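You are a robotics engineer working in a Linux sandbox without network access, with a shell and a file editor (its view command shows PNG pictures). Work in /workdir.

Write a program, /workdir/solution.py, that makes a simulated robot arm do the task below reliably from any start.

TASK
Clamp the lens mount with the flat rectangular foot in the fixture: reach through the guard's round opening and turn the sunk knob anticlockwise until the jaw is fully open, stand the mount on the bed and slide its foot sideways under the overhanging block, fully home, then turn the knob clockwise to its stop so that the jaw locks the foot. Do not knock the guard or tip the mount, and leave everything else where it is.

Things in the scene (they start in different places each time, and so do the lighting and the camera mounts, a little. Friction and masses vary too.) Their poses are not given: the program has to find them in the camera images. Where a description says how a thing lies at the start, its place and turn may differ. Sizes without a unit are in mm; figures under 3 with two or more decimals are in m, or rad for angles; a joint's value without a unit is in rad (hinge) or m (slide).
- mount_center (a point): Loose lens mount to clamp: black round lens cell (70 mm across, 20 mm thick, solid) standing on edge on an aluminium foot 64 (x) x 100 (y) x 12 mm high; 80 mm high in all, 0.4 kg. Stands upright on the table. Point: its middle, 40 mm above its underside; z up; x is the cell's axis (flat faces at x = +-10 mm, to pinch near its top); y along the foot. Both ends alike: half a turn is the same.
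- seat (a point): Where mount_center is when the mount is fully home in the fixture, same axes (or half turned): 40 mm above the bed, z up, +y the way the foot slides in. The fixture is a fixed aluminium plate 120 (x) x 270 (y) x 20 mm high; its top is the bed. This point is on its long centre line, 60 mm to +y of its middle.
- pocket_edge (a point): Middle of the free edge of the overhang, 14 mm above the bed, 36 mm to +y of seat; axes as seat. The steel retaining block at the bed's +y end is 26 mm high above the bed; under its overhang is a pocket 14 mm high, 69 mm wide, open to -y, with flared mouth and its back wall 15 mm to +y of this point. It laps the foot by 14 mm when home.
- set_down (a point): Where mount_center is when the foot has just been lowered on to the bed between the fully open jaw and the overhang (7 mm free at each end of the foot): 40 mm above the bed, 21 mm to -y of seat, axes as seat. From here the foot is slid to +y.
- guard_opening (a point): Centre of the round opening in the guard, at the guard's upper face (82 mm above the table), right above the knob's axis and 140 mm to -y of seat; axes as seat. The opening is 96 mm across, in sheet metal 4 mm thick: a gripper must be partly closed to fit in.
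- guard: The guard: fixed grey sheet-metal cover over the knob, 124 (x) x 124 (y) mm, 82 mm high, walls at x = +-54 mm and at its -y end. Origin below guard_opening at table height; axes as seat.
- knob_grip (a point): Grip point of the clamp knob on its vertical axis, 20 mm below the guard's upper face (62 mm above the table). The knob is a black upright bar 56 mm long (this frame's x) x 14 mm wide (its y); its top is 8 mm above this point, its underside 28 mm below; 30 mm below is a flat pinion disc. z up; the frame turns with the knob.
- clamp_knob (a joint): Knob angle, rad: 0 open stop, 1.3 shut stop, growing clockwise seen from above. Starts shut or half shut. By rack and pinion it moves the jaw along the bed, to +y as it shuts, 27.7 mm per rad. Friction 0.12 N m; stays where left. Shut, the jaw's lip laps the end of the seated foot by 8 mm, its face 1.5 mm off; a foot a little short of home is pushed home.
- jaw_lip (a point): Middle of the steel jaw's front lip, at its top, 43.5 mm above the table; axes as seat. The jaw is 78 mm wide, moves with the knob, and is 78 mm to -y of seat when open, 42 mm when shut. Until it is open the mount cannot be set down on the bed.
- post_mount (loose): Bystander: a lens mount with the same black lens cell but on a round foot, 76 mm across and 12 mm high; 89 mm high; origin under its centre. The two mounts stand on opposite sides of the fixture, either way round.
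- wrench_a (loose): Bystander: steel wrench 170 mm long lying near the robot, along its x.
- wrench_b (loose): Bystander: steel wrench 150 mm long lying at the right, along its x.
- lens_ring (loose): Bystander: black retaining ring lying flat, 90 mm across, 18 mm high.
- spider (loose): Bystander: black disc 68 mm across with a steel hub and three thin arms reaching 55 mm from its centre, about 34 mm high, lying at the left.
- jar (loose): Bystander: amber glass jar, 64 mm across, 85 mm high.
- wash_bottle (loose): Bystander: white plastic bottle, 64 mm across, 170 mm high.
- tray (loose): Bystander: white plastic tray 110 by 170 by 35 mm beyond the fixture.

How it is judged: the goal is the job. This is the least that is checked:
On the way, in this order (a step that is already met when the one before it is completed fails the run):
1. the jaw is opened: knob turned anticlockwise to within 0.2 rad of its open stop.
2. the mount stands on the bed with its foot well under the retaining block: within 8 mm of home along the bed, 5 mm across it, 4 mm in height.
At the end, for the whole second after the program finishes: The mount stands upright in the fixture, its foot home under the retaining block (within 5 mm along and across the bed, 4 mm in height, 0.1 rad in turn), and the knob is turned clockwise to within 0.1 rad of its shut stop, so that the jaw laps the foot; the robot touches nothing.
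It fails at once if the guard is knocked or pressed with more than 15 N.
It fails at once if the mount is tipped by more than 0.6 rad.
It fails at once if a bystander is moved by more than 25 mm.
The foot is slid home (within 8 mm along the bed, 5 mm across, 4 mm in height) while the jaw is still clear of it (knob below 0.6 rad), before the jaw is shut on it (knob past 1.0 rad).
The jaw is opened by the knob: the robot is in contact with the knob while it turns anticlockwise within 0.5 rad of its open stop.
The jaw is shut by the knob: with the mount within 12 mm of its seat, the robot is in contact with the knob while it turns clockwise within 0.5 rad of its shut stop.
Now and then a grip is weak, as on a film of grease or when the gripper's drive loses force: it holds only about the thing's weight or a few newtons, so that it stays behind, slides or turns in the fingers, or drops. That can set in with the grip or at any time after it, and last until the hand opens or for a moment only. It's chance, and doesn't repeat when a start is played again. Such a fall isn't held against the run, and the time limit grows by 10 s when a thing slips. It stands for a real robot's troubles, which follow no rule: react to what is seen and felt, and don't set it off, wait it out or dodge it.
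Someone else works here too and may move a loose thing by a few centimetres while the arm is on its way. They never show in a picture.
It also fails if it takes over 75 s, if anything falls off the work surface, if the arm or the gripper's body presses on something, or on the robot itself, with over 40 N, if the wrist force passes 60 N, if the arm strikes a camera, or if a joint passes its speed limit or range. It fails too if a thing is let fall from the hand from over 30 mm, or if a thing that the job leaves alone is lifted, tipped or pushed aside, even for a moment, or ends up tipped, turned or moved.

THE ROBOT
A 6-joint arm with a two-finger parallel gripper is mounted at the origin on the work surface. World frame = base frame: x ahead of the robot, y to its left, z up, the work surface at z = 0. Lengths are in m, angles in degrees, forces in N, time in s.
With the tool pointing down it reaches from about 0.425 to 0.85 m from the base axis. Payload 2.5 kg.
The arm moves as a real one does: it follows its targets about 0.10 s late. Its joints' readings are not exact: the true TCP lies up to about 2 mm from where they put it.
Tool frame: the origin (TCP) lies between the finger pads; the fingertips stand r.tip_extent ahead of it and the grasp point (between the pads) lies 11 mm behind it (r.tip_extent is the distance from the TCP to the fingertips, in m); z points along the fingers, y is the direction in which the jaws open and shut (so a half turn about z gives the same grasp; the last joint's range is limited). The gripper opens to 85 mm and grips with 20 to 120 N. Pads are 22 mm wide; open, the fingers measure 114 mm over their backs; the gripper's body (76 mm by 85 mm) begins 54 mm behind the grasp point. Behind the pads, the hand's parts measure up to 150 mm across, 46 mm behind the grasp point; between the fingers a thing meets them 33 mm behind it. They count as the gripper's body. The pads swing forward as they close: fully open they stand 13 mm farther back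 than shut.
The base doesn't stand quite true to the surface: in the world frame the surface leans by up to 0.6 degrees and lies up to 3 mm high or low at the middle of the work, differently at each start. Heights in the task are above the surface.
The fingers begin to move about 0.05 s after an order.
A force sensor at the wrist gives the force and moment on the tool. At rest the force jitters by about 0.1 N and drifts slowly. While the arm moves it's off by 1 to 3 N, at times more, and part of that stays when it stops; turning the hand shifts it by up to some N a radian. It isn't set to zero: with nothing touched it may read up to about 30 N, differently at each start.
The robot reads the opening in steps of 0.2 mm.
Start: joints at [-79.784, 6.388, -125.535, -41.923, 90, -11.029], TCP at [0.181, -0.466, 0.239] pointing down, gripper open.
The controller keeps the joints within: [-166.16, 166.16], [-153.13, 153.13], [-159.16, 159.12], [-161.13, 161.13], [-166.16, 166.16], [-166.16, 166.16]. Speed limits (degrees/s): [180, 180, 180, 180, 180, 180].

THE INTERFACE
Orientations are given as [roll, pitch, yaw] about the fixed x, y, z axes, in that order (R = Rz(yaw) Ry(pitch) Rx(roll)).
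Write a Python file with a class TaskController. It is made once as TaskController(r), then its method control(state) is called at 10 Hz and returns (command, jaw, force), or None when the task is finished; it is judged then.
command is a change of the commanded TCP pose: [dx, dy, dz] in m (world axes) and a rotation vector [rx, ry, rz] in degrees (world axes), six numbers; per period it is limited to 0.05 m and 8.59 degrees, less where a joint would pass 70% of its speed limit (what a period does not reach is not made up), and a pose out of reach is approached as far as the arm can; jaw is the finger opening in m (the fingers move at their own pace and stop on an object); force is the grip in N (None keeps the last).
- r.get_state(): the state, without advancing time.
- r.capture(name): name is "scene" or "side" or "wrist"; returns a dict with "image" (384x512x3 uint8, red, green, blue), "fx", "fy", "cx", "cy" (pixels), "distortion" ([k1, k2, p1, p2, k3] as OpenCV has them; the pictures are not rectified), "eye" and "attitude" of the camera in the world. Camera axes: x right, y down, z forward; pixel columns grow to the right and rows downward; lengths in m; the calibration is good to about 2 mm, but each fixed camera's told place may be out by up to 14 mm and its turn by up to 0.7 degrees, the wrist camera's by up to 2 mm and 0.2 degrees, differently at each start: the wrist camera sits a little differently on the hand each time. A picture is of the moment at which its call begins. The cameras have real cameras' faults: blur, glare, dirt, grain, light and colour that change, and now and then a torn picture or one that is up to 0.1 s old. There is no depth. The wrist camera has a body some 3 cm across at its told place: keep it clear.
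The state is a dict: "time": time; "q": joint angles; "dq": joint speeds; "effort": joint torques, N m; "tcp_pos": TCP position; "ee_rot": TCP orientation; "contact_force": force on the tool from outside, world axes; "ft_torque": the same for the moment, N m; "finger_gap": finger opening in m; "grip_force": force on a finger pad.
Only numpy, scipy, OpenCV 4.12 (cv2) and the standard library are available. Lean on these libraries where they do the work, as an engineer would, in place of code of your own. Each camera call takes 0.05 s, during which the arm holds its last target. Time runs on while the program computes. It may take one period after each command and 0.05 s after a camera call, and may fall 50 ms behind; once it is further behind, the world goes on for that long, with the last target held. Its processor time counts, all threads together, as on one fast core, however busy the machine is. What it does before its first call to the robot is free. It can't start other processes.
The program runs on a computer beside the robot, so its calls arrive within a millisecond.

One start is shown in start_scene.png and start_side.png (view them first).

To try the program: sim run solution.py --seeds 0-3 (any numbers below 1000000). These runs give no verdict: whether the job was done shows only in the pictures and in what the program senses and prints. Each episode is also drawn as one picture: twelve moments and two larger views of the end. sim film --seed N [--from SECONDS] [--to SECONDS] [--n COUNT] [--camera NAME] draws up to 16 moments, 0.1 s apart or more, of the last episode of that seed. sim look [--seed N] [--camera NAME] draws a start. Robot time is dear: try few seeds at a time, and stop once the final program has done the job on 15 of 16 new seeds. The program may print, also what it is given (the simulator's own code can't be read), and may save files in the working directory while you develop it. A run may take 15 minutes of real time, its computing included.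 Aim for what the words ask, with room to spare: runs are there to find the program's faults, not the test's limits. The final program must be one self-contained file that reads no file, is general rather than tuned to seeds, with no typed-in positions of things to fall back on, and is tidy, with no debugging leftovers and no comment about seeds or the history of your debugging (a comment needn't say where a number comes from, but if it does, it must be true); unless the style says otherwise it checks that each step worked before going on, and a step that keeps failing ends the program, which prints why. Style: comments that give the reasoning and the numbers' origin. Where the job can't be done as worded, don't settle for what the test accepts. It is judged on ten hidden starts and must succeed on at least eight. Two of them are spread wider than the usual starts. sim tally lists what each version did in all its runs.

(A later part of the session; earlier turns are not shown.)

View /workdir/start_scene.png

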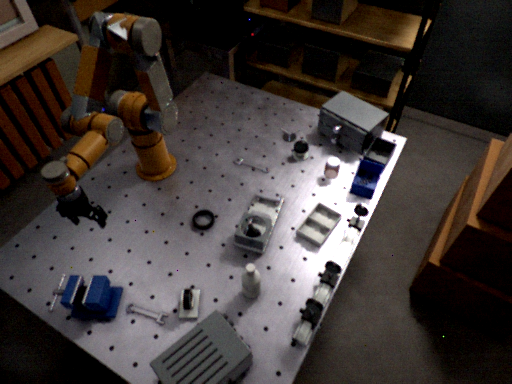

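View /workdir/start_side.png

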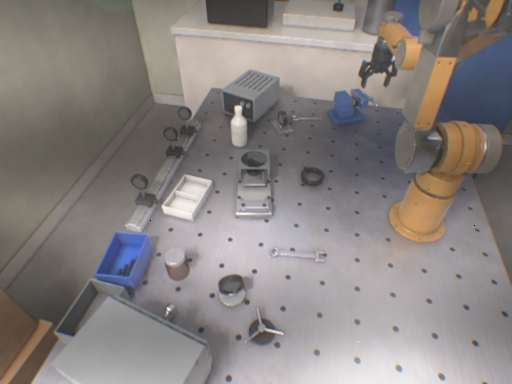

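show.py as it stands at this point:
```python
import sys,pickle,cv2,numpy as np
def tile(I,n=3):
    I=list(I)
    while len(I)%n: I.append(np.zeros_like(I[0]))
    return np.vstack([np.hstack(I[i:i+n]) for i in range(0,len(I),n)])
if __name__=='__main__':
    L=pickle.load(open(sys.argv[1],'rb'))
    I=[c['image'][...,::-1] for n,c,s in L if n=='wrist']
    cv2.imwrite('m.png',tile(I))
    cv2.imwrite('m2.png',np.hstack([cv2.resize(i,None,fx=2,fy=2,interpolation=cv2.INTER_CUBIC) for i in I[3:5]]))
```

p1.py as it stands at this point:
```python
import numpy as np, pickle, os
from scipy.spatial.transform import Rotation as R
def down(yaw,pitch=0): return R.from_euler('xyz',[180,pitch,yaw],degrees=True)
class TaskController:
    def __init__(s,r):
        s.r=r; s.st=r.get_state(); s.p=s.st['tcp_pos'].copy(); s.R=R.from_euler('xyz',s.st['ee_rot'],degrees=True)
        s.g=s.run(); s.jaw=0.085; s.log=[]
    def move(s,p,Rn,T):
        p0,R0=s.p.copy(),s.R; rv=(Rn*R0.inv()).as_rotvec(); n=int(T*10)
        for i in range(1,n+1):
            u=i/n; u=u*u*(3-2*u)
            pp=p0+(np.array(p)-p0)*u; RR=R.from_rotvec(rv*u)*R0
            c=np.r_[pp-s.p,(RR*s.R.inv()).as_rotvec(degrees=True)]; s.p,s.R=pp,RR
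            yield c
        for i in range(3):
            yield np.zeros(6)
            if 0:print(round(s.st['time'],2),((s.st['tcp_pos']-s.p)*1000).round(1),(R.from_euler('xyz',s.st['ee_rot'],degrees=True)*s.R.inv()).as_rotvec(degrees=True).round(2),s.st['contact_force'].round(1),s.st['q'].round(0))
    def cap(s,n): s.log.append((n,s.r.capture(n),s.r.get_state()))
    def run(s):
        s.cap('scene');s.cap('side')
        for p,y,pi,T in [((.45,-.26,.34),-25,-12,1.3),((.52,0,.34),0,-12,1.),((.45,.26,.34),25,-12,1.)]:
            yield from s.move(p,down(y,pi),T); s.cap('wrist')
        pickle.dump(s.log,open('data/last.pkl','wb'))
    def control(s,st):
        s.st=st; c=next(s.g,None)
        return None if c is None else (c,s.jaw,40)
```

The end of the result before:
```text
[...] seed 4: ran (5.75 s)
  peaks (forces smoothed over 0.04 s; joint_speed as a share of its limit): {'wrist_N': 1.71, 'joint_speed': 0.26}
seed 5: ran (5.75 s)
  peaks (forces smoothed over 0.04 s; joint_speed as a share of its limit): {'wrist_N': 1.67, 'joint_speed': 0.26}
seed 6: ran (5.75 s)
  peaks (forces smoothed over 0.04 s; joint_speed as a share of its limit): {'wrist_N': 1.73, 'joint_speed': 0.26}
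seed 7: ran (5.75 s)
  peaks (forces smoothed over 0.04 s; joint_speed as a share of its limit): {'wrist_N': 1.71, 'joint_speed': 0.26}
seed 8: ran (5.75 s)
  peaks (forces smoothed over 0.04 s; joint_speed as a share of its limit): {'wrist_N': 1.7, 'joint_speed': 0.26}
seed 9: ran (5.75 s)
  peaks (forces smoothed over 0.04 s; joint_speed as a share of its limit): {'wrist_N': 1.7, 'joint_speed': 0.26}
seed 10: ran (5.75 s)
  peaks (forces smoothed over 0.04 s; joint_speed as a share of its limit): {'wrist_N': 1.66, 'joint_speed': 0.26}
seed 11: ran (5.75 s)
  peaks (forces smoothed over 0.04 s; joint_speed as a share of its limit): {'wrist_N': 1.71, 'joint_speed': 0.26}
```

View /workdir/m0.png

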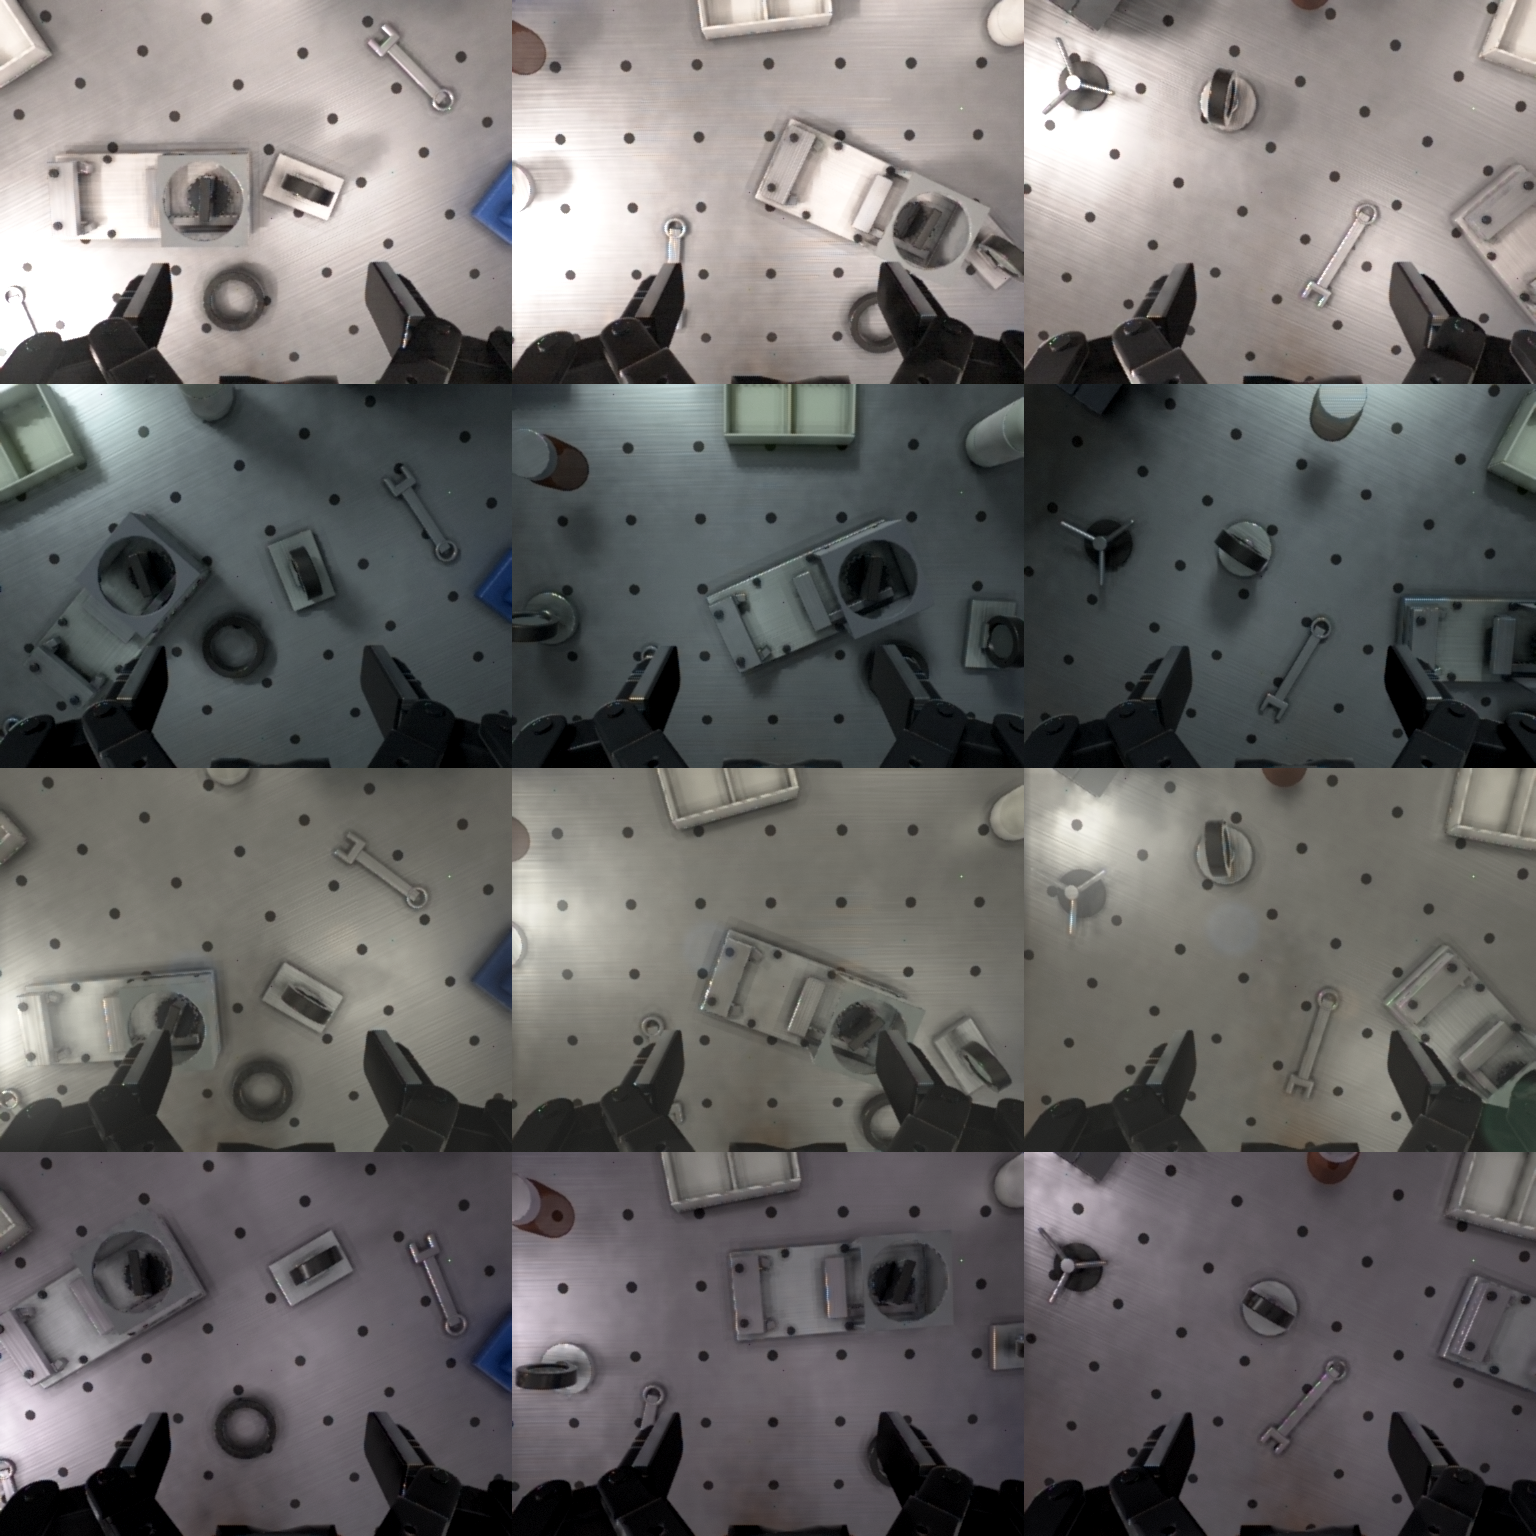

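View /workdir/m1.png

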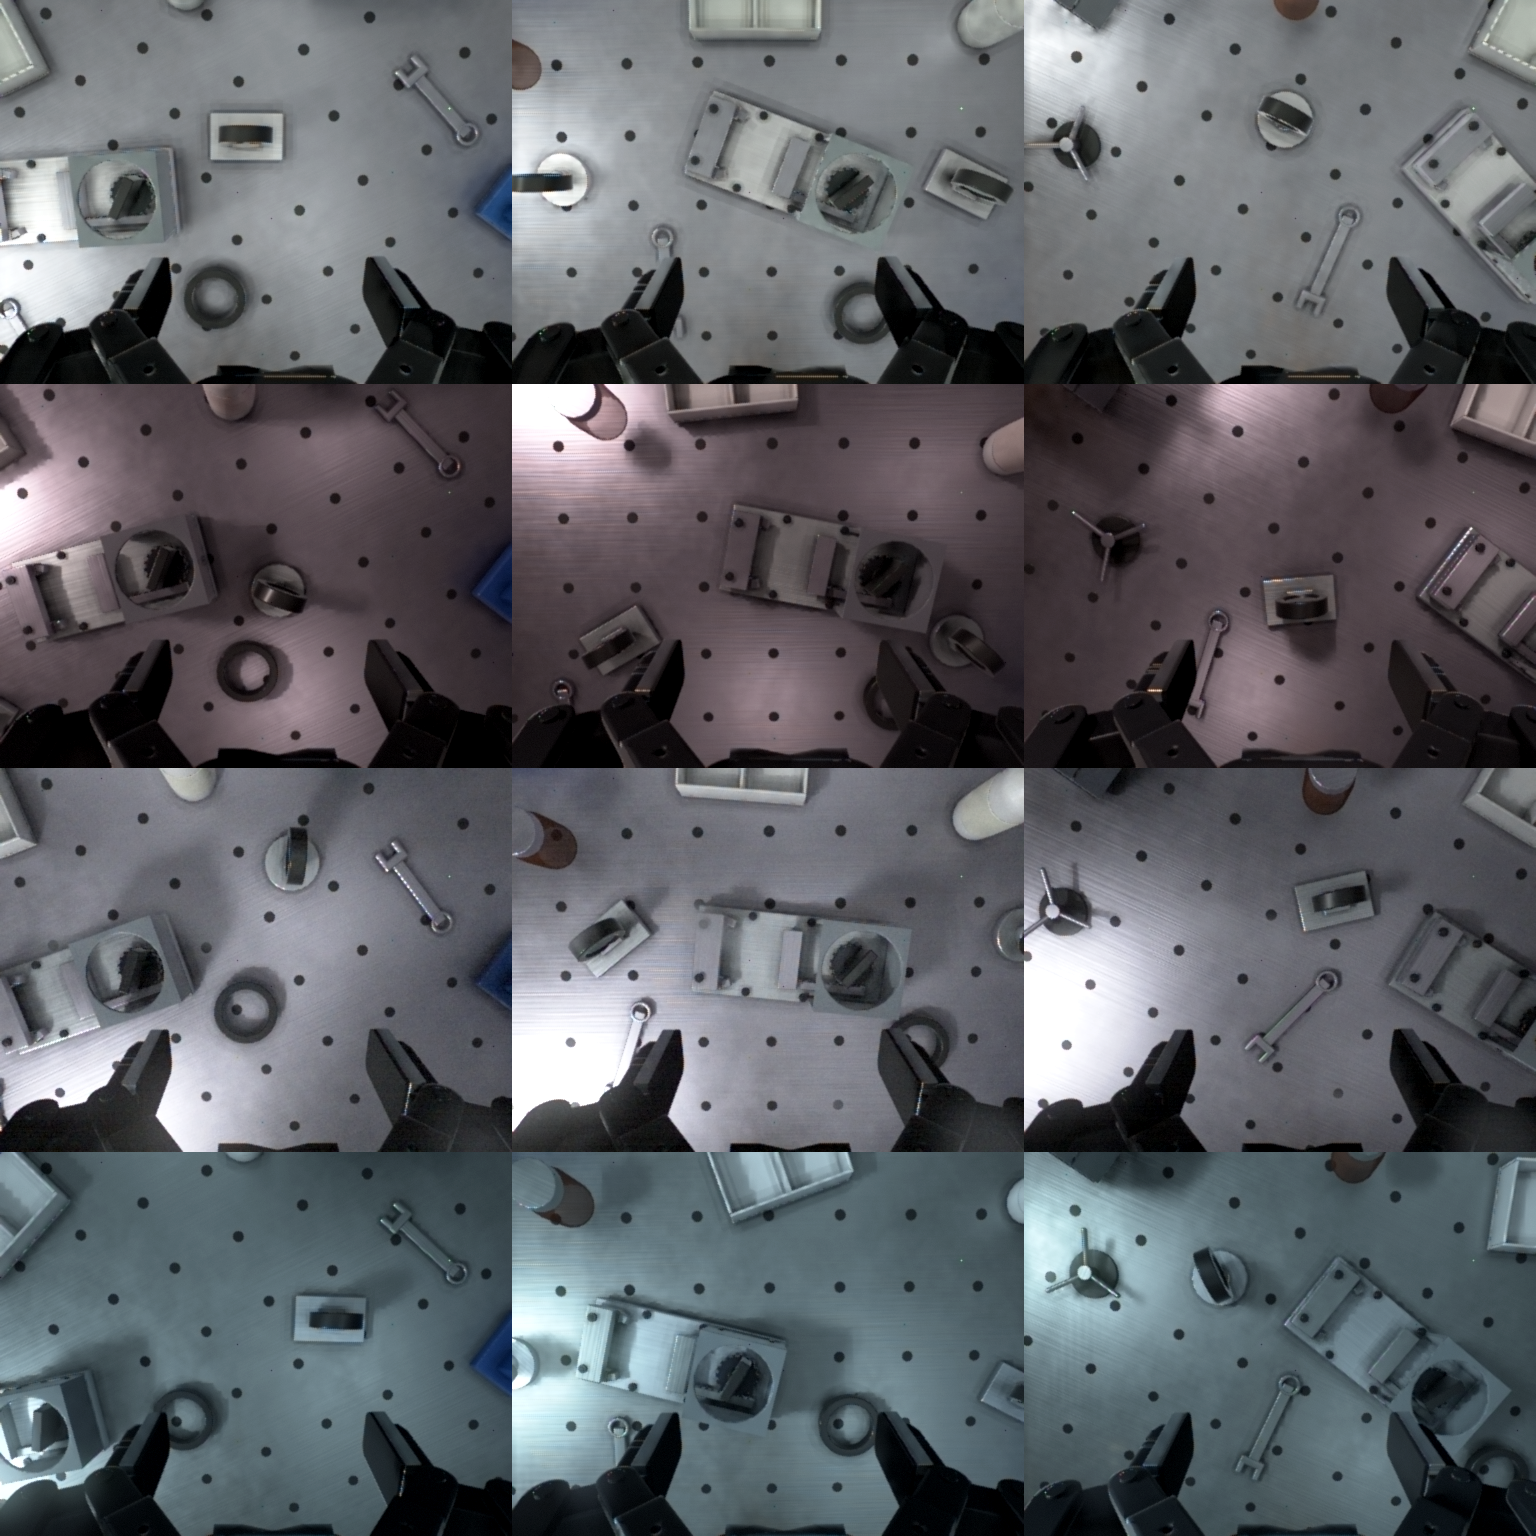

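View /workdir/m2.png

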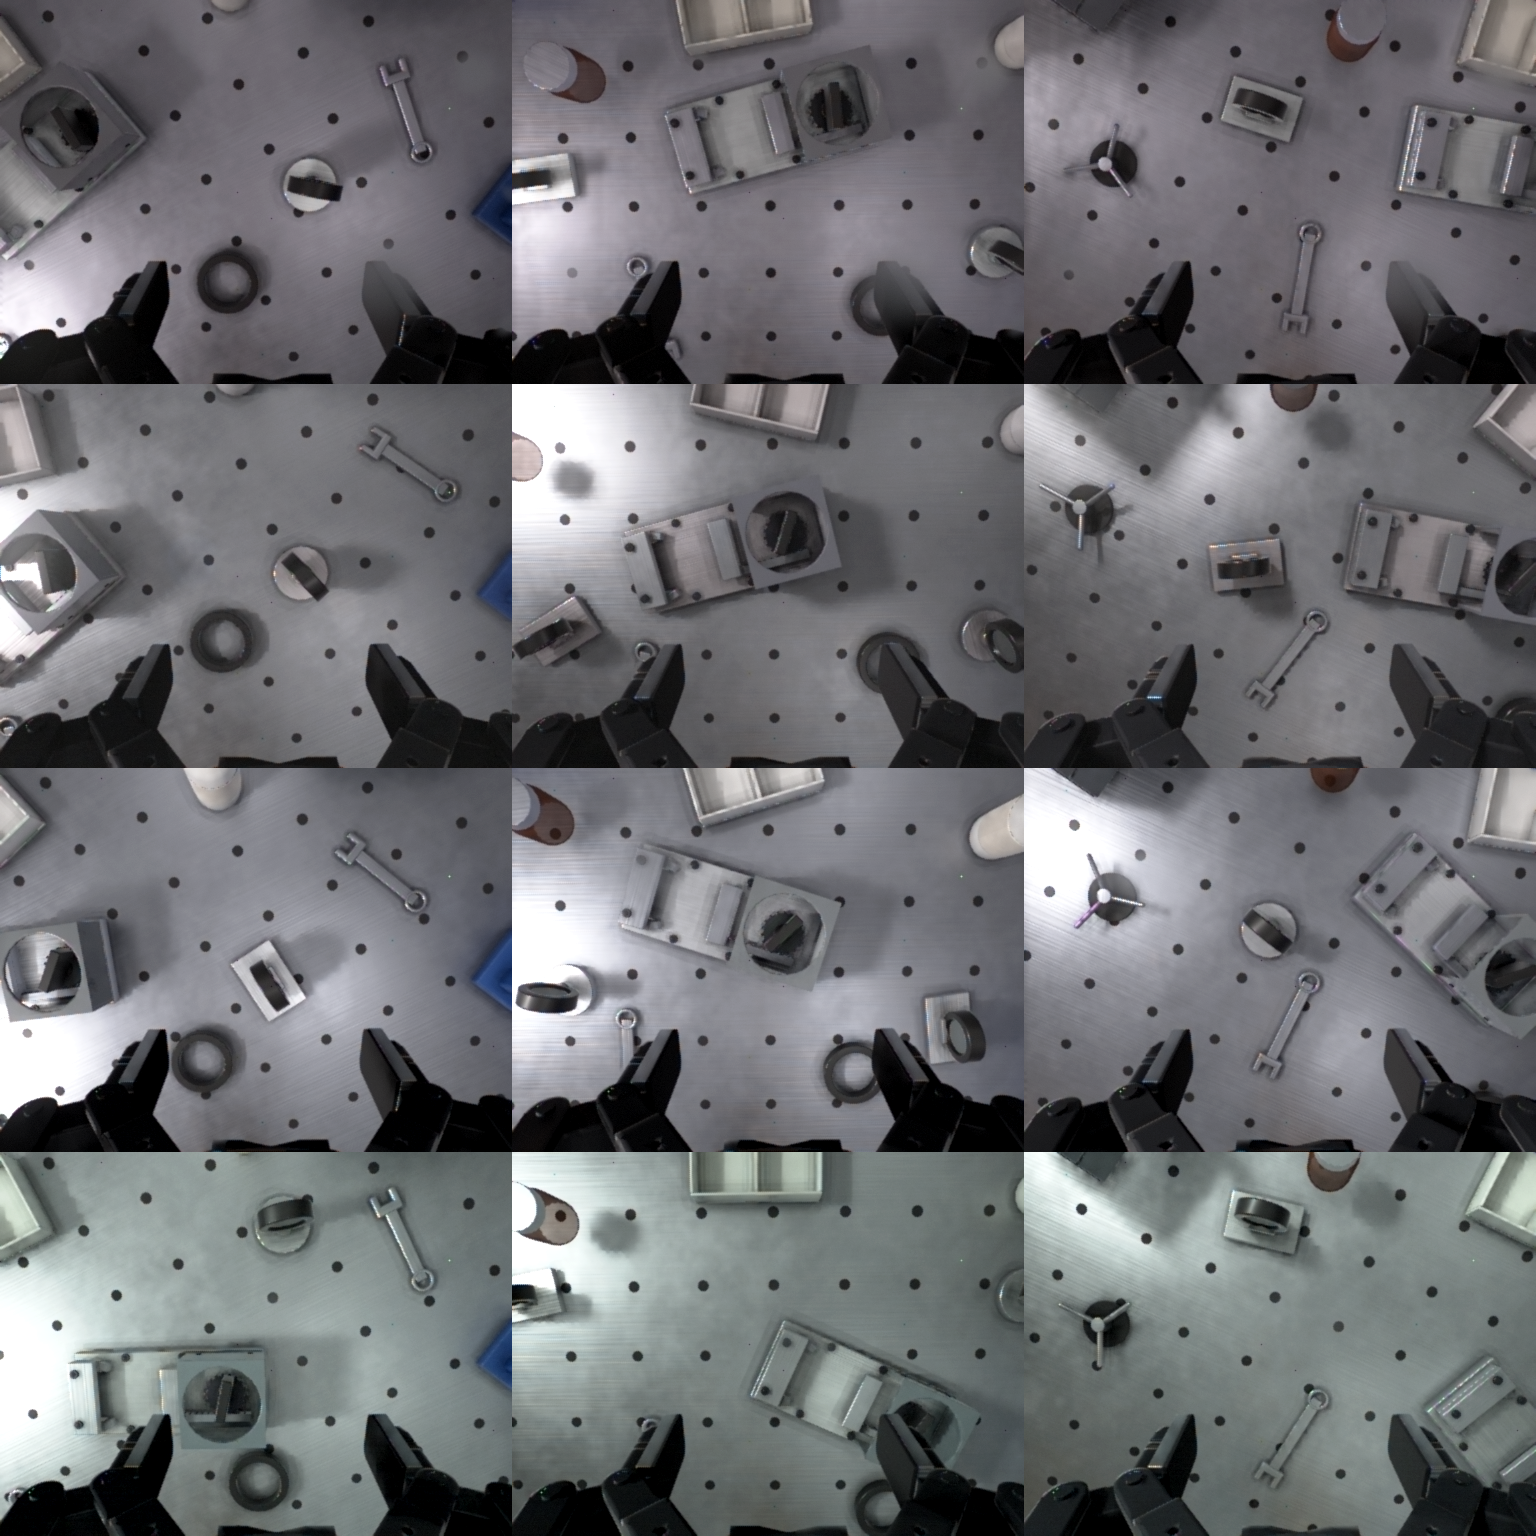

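```bash
cd /workdir; cat > vis.py <<'E'
import cv2, numpy as np
from scipy.spatial.transform import Rotation
from scipy.optimize import least_squares
MM=1e-3
cv2.setNumThreads(1)
def rz(a):
    c,s=np.cos(a),np.sin(a); return np.array([[c,-s,0],[s,c,0],[0,0,1.]])
def place(pose,pts): return np.asarray(pts)@rz(pose[3]).T+pose[:3]
def sample(img,uv):
    uv=np.asarray(uv,np.float32); sh=uv.shape[:-1]
    m=uv.reshape(-1,sh[-1],2)
    return cv2.remap(img,m,None,cv2.INTER_LINEAR).reshape(sh+img.shape[2:])
class View:
    def __init__(s,shot):
        s.shot=shot; s.eye=np.array(shot['eye']); s.R=Rotation.from_euler('xyz',shot['attitude'],degrees=True).as_matrix()
        s.f=np.array([shot['fx'],shot['fy']]); s.c=np.array([shot['cx'],shot['cy']]); s.k=shot['distortion']
        s.rgb=shot['image']
        s.log=np.log(cv2.GaussianBlur(s.rgb.astype(np.float32).mean(2),(0,0),0.8)+10)
        s.free=np.zeros(s.log.shape,np.float32); s.free[3:360,3:-3]=1
        for poly in([(0,315),(90,300),(140,248),(182,248),(182,384),(0,384)],[(512,315),(445,300),(398,248),(352,248),(352,384),(512,384)]):
            cv2.fillPoly(s.free,[np.array(poly)],0)
    def project(s,P):
        c=(P-s.eye)@s.R; n=np.clip(c[...,:2]/np.maximum(c[...,2:],1e-3),-2,2); r2=(n*n).sum(-1,keepdims=True)
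        return n*(1+r2*(s.k[0]+r2*(s.k[1]+r2*s.k[4])))*s.f+s.c
def line(a,b,step=6):
    a,b=np.array(a,float),np.array(b,float); L=np.linalg.norm(b-a); n=max(int(L/step),1)
    u=(np.arange(n)[:,None]+.5)/n
    return np.c_[(a+u*(b-a))*MM,np.tile((b-a)/L,(n,1))]
def rect(x0,x1,y0,y1,z,step=6):
    c=[(x0,y0,z),(x1,y0,z),(x1,y1,z),(x0,y1,z)]
    return np.vstack([line(c[i-1],c[i],step) for i in range(4)])
def circle(x,y,z,r,step=6):
    a=np.linspace(0,2*np.pi,int(2*np.pi*r/step),endpoint=False)
    return np.c_[(x+r*np.cos(a))*MM,(y+r*np.sin(a))*MM,0*a+z*MM,-np.sin(a),np.cos(a),0*a]
CELL=2.5*MM; BINS=12
def search(views,model,lo,hi,yaws):
    pad=int(np.hypot(model[:,0],model[:,1]).max()/CELL)+2
    nx,ny=((np.array(hi)-lo)/CELL).astype(int)
    gx,gy=np.meshgrid(lo[0]+CELL*np.arange(-pad,nx+pad),lo[1]+CELL*np.arange(-pad,ny+pad),indexing='ij')
    maps={}
    for z in np.unique(model[:,2]):
        acc=np.zeros((BINS,)+gx.shape,np.float32); seen=np.zeros(gx.shape,np.float32)
        for v in views:
            uv=v.project(np.dstack([gx,gy,0*gx+z])); im=sample(v.log,uv); ok=cv2.erode(sample(v.free,uv),None)
            dx,dy=cv2.Sobel(im,-1,0,1)/8,cv2.Sobel(im,-1,1,0)/8; m=np.hypot(dx,dy)+1e-6
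            w=ok*m*m/(m*m+0.025**2); dx/=m; dy/=m
            for b in range(BINS):
                c=dy*float(np.cos(b*np.pi/BINS))-dx*float(np.sin(b*np.pi/BINS)); c*=c;c*=c;c*=c
                acc[b]+=w*(c-.27)/.73
            seen+=ok
        maps[z]=(100*acc/np.maximum(seen,1)).astype(np.int16)
    best=(-1,None)
    for yaw in yaws:
        p=np.rint((model[:,:3]@rz(yaw).T)[:,:2]/CELL).astype(int)+pad
        b=np.rint((np.arctan2(model[:,4],model[:,3])+yaw)*BINS/np.pi).astype(int)%BINS
        tot=np.zeros((nx,ny),np.int16)
        for (i,j),k,z in zip(p,b,model[:,2]): tot+=maps[z][k,i:i+nx,j:j+ny]
        i,j=np.unravel_index(tot.argmax(),tot.shape); sc=tot[i,j]/100/len(model)
        if sc>best[0]: best=(sc,np.array([lo[0]+i*CELL,lo[1]+j*CELL,0,yaw]))
    return best
FIX=np.vstack([circle(0,-140,82,48,6),rect(-62,62,-202,-78,82,12),line((60,-70,20),(60,75,20),10),line((-60,-70,20),(-60,75,20),10),line((-60,75,20),(60,75,20),10),line((-45,36,46),(45,36,46),8)])
FOOT=rect(-32,32,-50,50,12)
def draw(v,pts,S=2,col=(0,255,0),im=None):
    if im is None:
        im=v.rgb[...,::-1].astype(np.float32); im=(255*np.clip(im/np.percentile(im,90)*.85,0,1)**.7).astype(np.uint8)
        im=cv2.resize(im,None,fx=S,fy=S,interpolation=cv2.INTER_CUBIC)
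    for u in v.project(pts): cv2.circle(im,tuple(np.rint((u+.5)*S-.5).astype(int).tolist()),1,col,-1)
    return im
E
cat > t1.py <<'E'
from vis import *; from show import *; import time
out=[];P={}
for s in range(12):
    V=[View(c) for n,c,_ in pickle.load(open(f'data/s{s}.pkl','rb')) if n=='wrist']
    t=time.time(); sc,p=search(V,FIX,(.4,-.2),(.78,.25),np.radians(np.arange(-70,71,2))); t1=time.time()
    sm,m=search(V,FOOT,(.3,-.5),(.8,.5),np.radians(np.arange(0,180,4)))
    print(s,round(sc,2),p.round(3),round(sm,2),m.round(3),round(t1-t,2),round(time.time()-t1,2)); P[s]=(p,m)
    out.append(draw(V[1],np.vstack([place(p,FIX[:,:3]),place(m,FOOT[:,:3])]),1))
cv2.imwrite('m.png',tile(out)); pickle.dump(P,open('data/P.pk','wb'))
E
python3 t1.py
```

View /workdir/m.png

```text
0 0.44 [ 0.538 -0.075  0.    -0.454] 0.56 [ 0.43  -0.325  0.     2.304] 0.23 0.1
1 0.49 [0.468 0.    0.    0.384] 0.67 [ 0.752 -0.07   0.     1.606] 0.27 0.1
2 0.47 [ 0.483  0.003  0.    -0.384] 0.7 [ 0.375 -0.298  0.     2.164] 0.27 0.09
3 0.49 [ 0.592 -0.023  0.     0.035] 0.8 [ 0.512 -0.37   0.     0.07 ] 0.23 0.08
4 0.4 [ 0.575  0.022  0.    -0.349] 0.7 [ 0.525 -0.28   0.     2.723] 0.24 0.08
5 0.46 [ 0.545 -0.015  0.    -0.209] 0.65 [0.43  0.22  0.    0.559] 0.24 0.09
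6 0.42 [ 0.53   0.027  0.    -0.105] 0.59 [0.555 0.225 0.    0.698] 0.24 0.09
7 0.53 [ 0.518  0.18   0.    -0.244] 0.74 [ 0.44  -0.37   0.     2.653] 0.2 0.09
8 0.5 [0.6   0.055 0.    0.209] 0.69 [0.545 0.33  0.    0.14 ] 0.24 0.09
9 0.49 [0.545 0.118 0.    0.244] 0.57 [0.438 0.308 0.    0.559] 0.22 0.07
10 0.48 [ 0.605  0.115  0.    -0.314] 0.67 [ 0.418 -0.265  0.     1.676] 0.22 0.1
11 0.51 [ 0.47  -0.065  0.    -0.454] 0.53 [0.588 0.353 0.    0.209] 0.26 0.09
```

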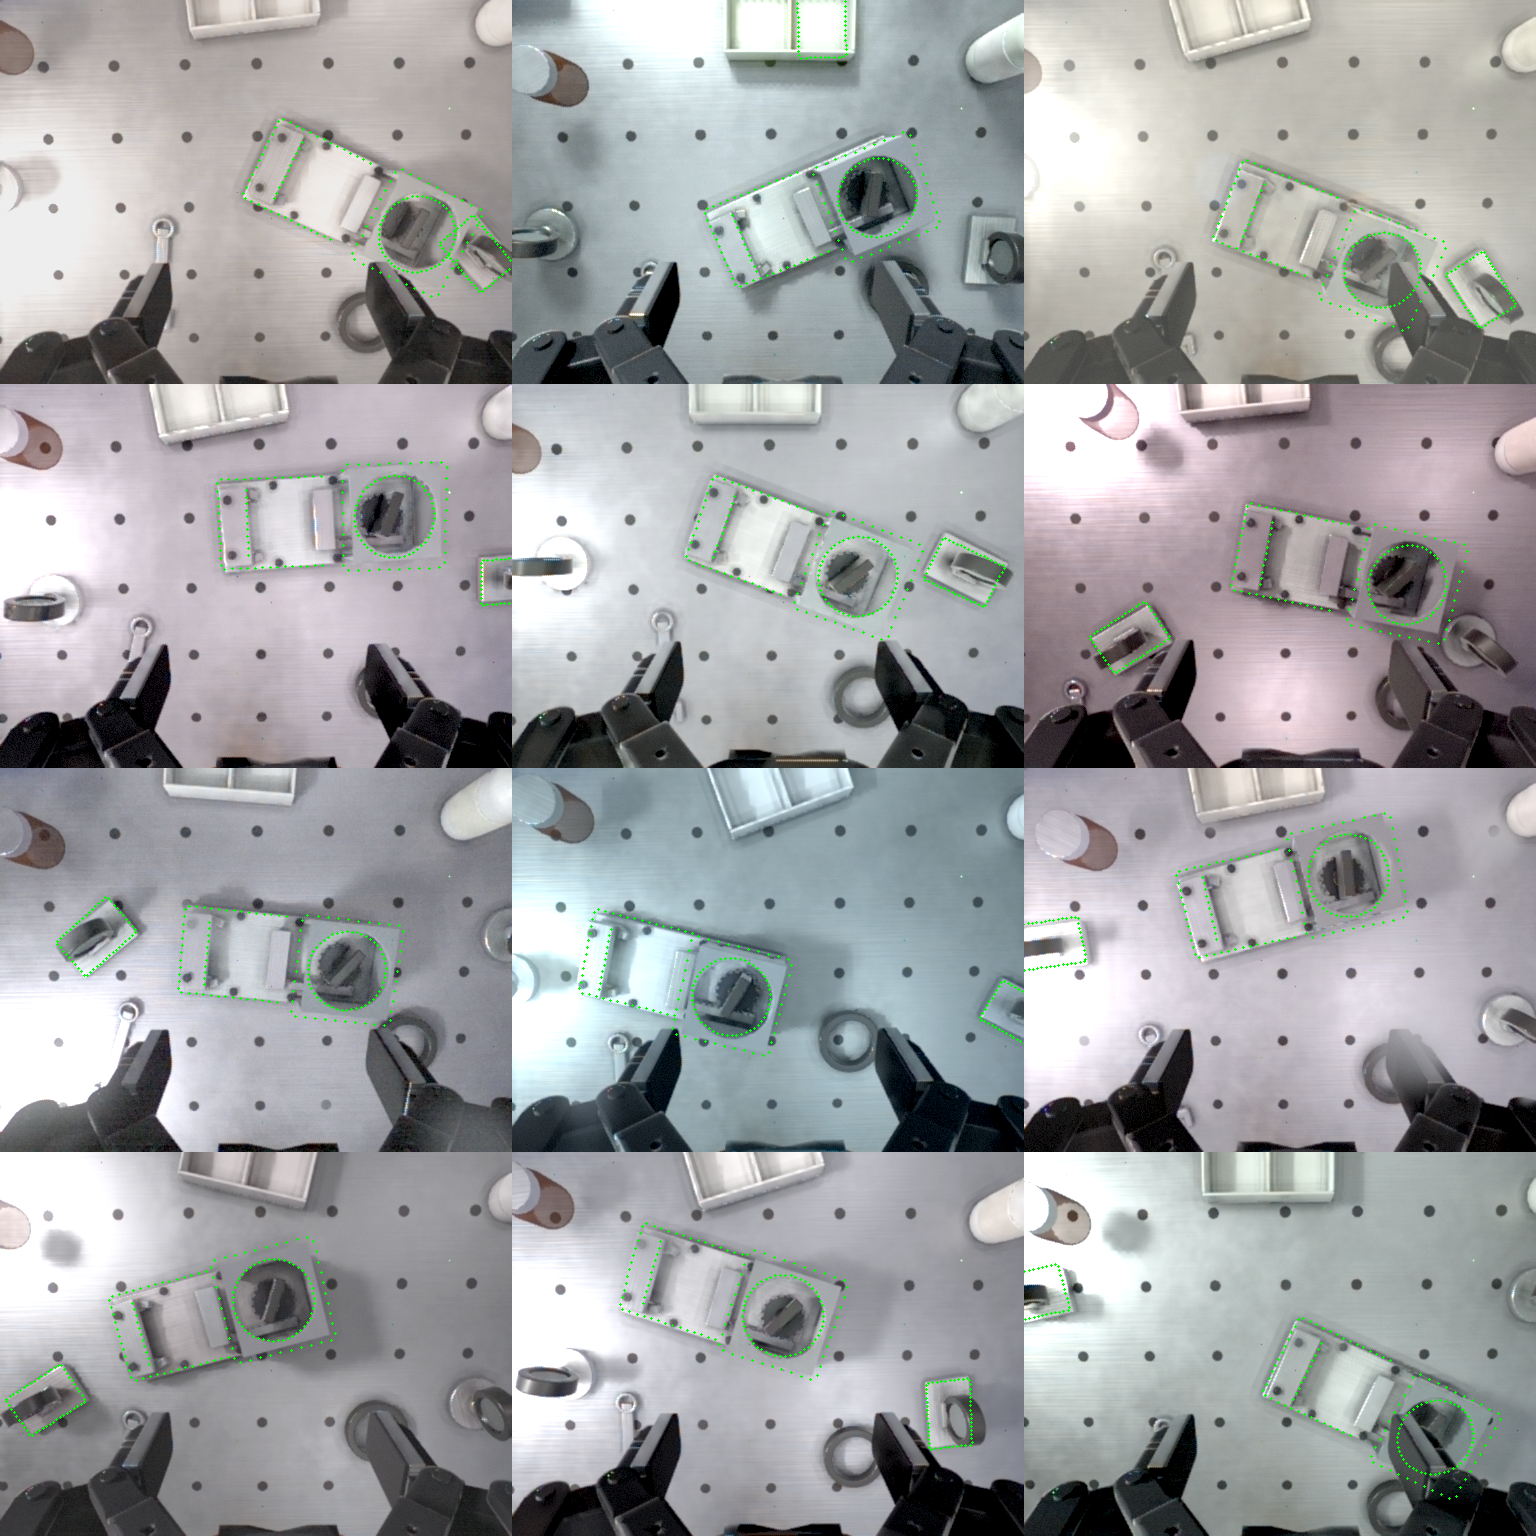

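```bash
cd /workdir; python3 - <<'E'
v=open('vis.py').read(); s=open('p1.py').read()
s=s.replace("        pickle.dump","""        s.p=s.st['tcp_pos'].copy(); s.R=R.from_euler('xyz',s.st['ee_rot'],degrees=True)
        V=[View(c) for n,c,_ in s.log if n=='wrist']
        sc,f=search(V,FIX,(.4,-.2),(.78,.25),np.radians(np.arange(-70,71,2)))
        fy=np.degrees(f[3])
        for loc,y,pi in [((0,-.07,.2),90,-8),((-.037,-.13,.17),0,-14),((0,-.06,.2),-90,-8)]:
            yield from s.move(place(f,loc),down(fy+y,pi),1.6); s.cap('wrist')
        sm,m=search(V,FOOT,(.3,-.5),(.68,.5),np.radians(np.arange(0,180,4)))
        y=(np.degrees(m[3])+180)%180-90
        for loc,pi in [((-.05,0,.2),-8),((0,0,.13),0)]:
            yield from s.move(m[:3]+rz(np.radians(y))@loc,down(y,pi),1.8 if pi else 1); s.cap('wrist')
        pickle.dump""")
open('p2.py','w').write(v+s)
E
for s in 0 1 2 5 9; do sim run p2.py --seeds $s | head -8; mv data/last.pkl data/c$s.pkl; done
python3 -c "
from show import *
I=[c['image'][...,::-1] for s in (0,1,2,5,9) for n,c,_ in pickle.load(open(f'data/c{s}.pkl','rb'))[5:]]
cv2.imwrite(f'm.png',tile(I,5))"
```

View /workdir/m.png

```text
seed 0: ran (15.24 s, 0.14 s of it while the program computed)
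  peaks (forces smoothed over 0.04 s; joint_speed as a share of its limit): {'wrist_N': 1.7, 'joint_speed': 0.64}
seed 0 drawn, picture: /workdir/pics/film_15_0.png
1 run
seed 1: ran (15.23 s, 0.13 s of it while the program computed)
  peaks (forces smoothed over 0.04 s; joint_speed as a share of its limit): {'wrist_N': 1.65, 'joint_speed': 0.67}
seed 1 drawn, picture: /workdir/pics/film_16_1.png
1 run
seed 2: ran (15.44 s, 0.34 s of it while the program computed)
  peaks (forces smoothed over 0.04 s; joint_speed as a share of its limit): {'wrist_N': 1.68, 'joint_speed': 0.7}; upsets: ['mount was moved 19 mm at 13.1 s']
seed 2 drawn, picture: /workdir/pics/film_17_2.png
1 run
seed 5: ran (15.36 s, 0.26 s of it while the program computed)
  peaks (forces smoothed over 0.04 s; joint_speed as a share of its limit): {'wrist_N': 1.67, 'joint_speed': 0.53}
seed 5 drawn, picture: /workdir/pics/film_18_5.png
1 run
seed 9: ran (15.29 s, 0.19 s of it while the program computed)
  peaks (forces smoothed over 0.04 s; joint_speed as a share of its limit): {'wrist_N': 1.7, 'joint_speed': 0.55}; upsets: ['mount was moved 22 mm at 13.0 s']
seed 9 drawn, picture: /workdir/pics/film_19_9.png
1 run
```

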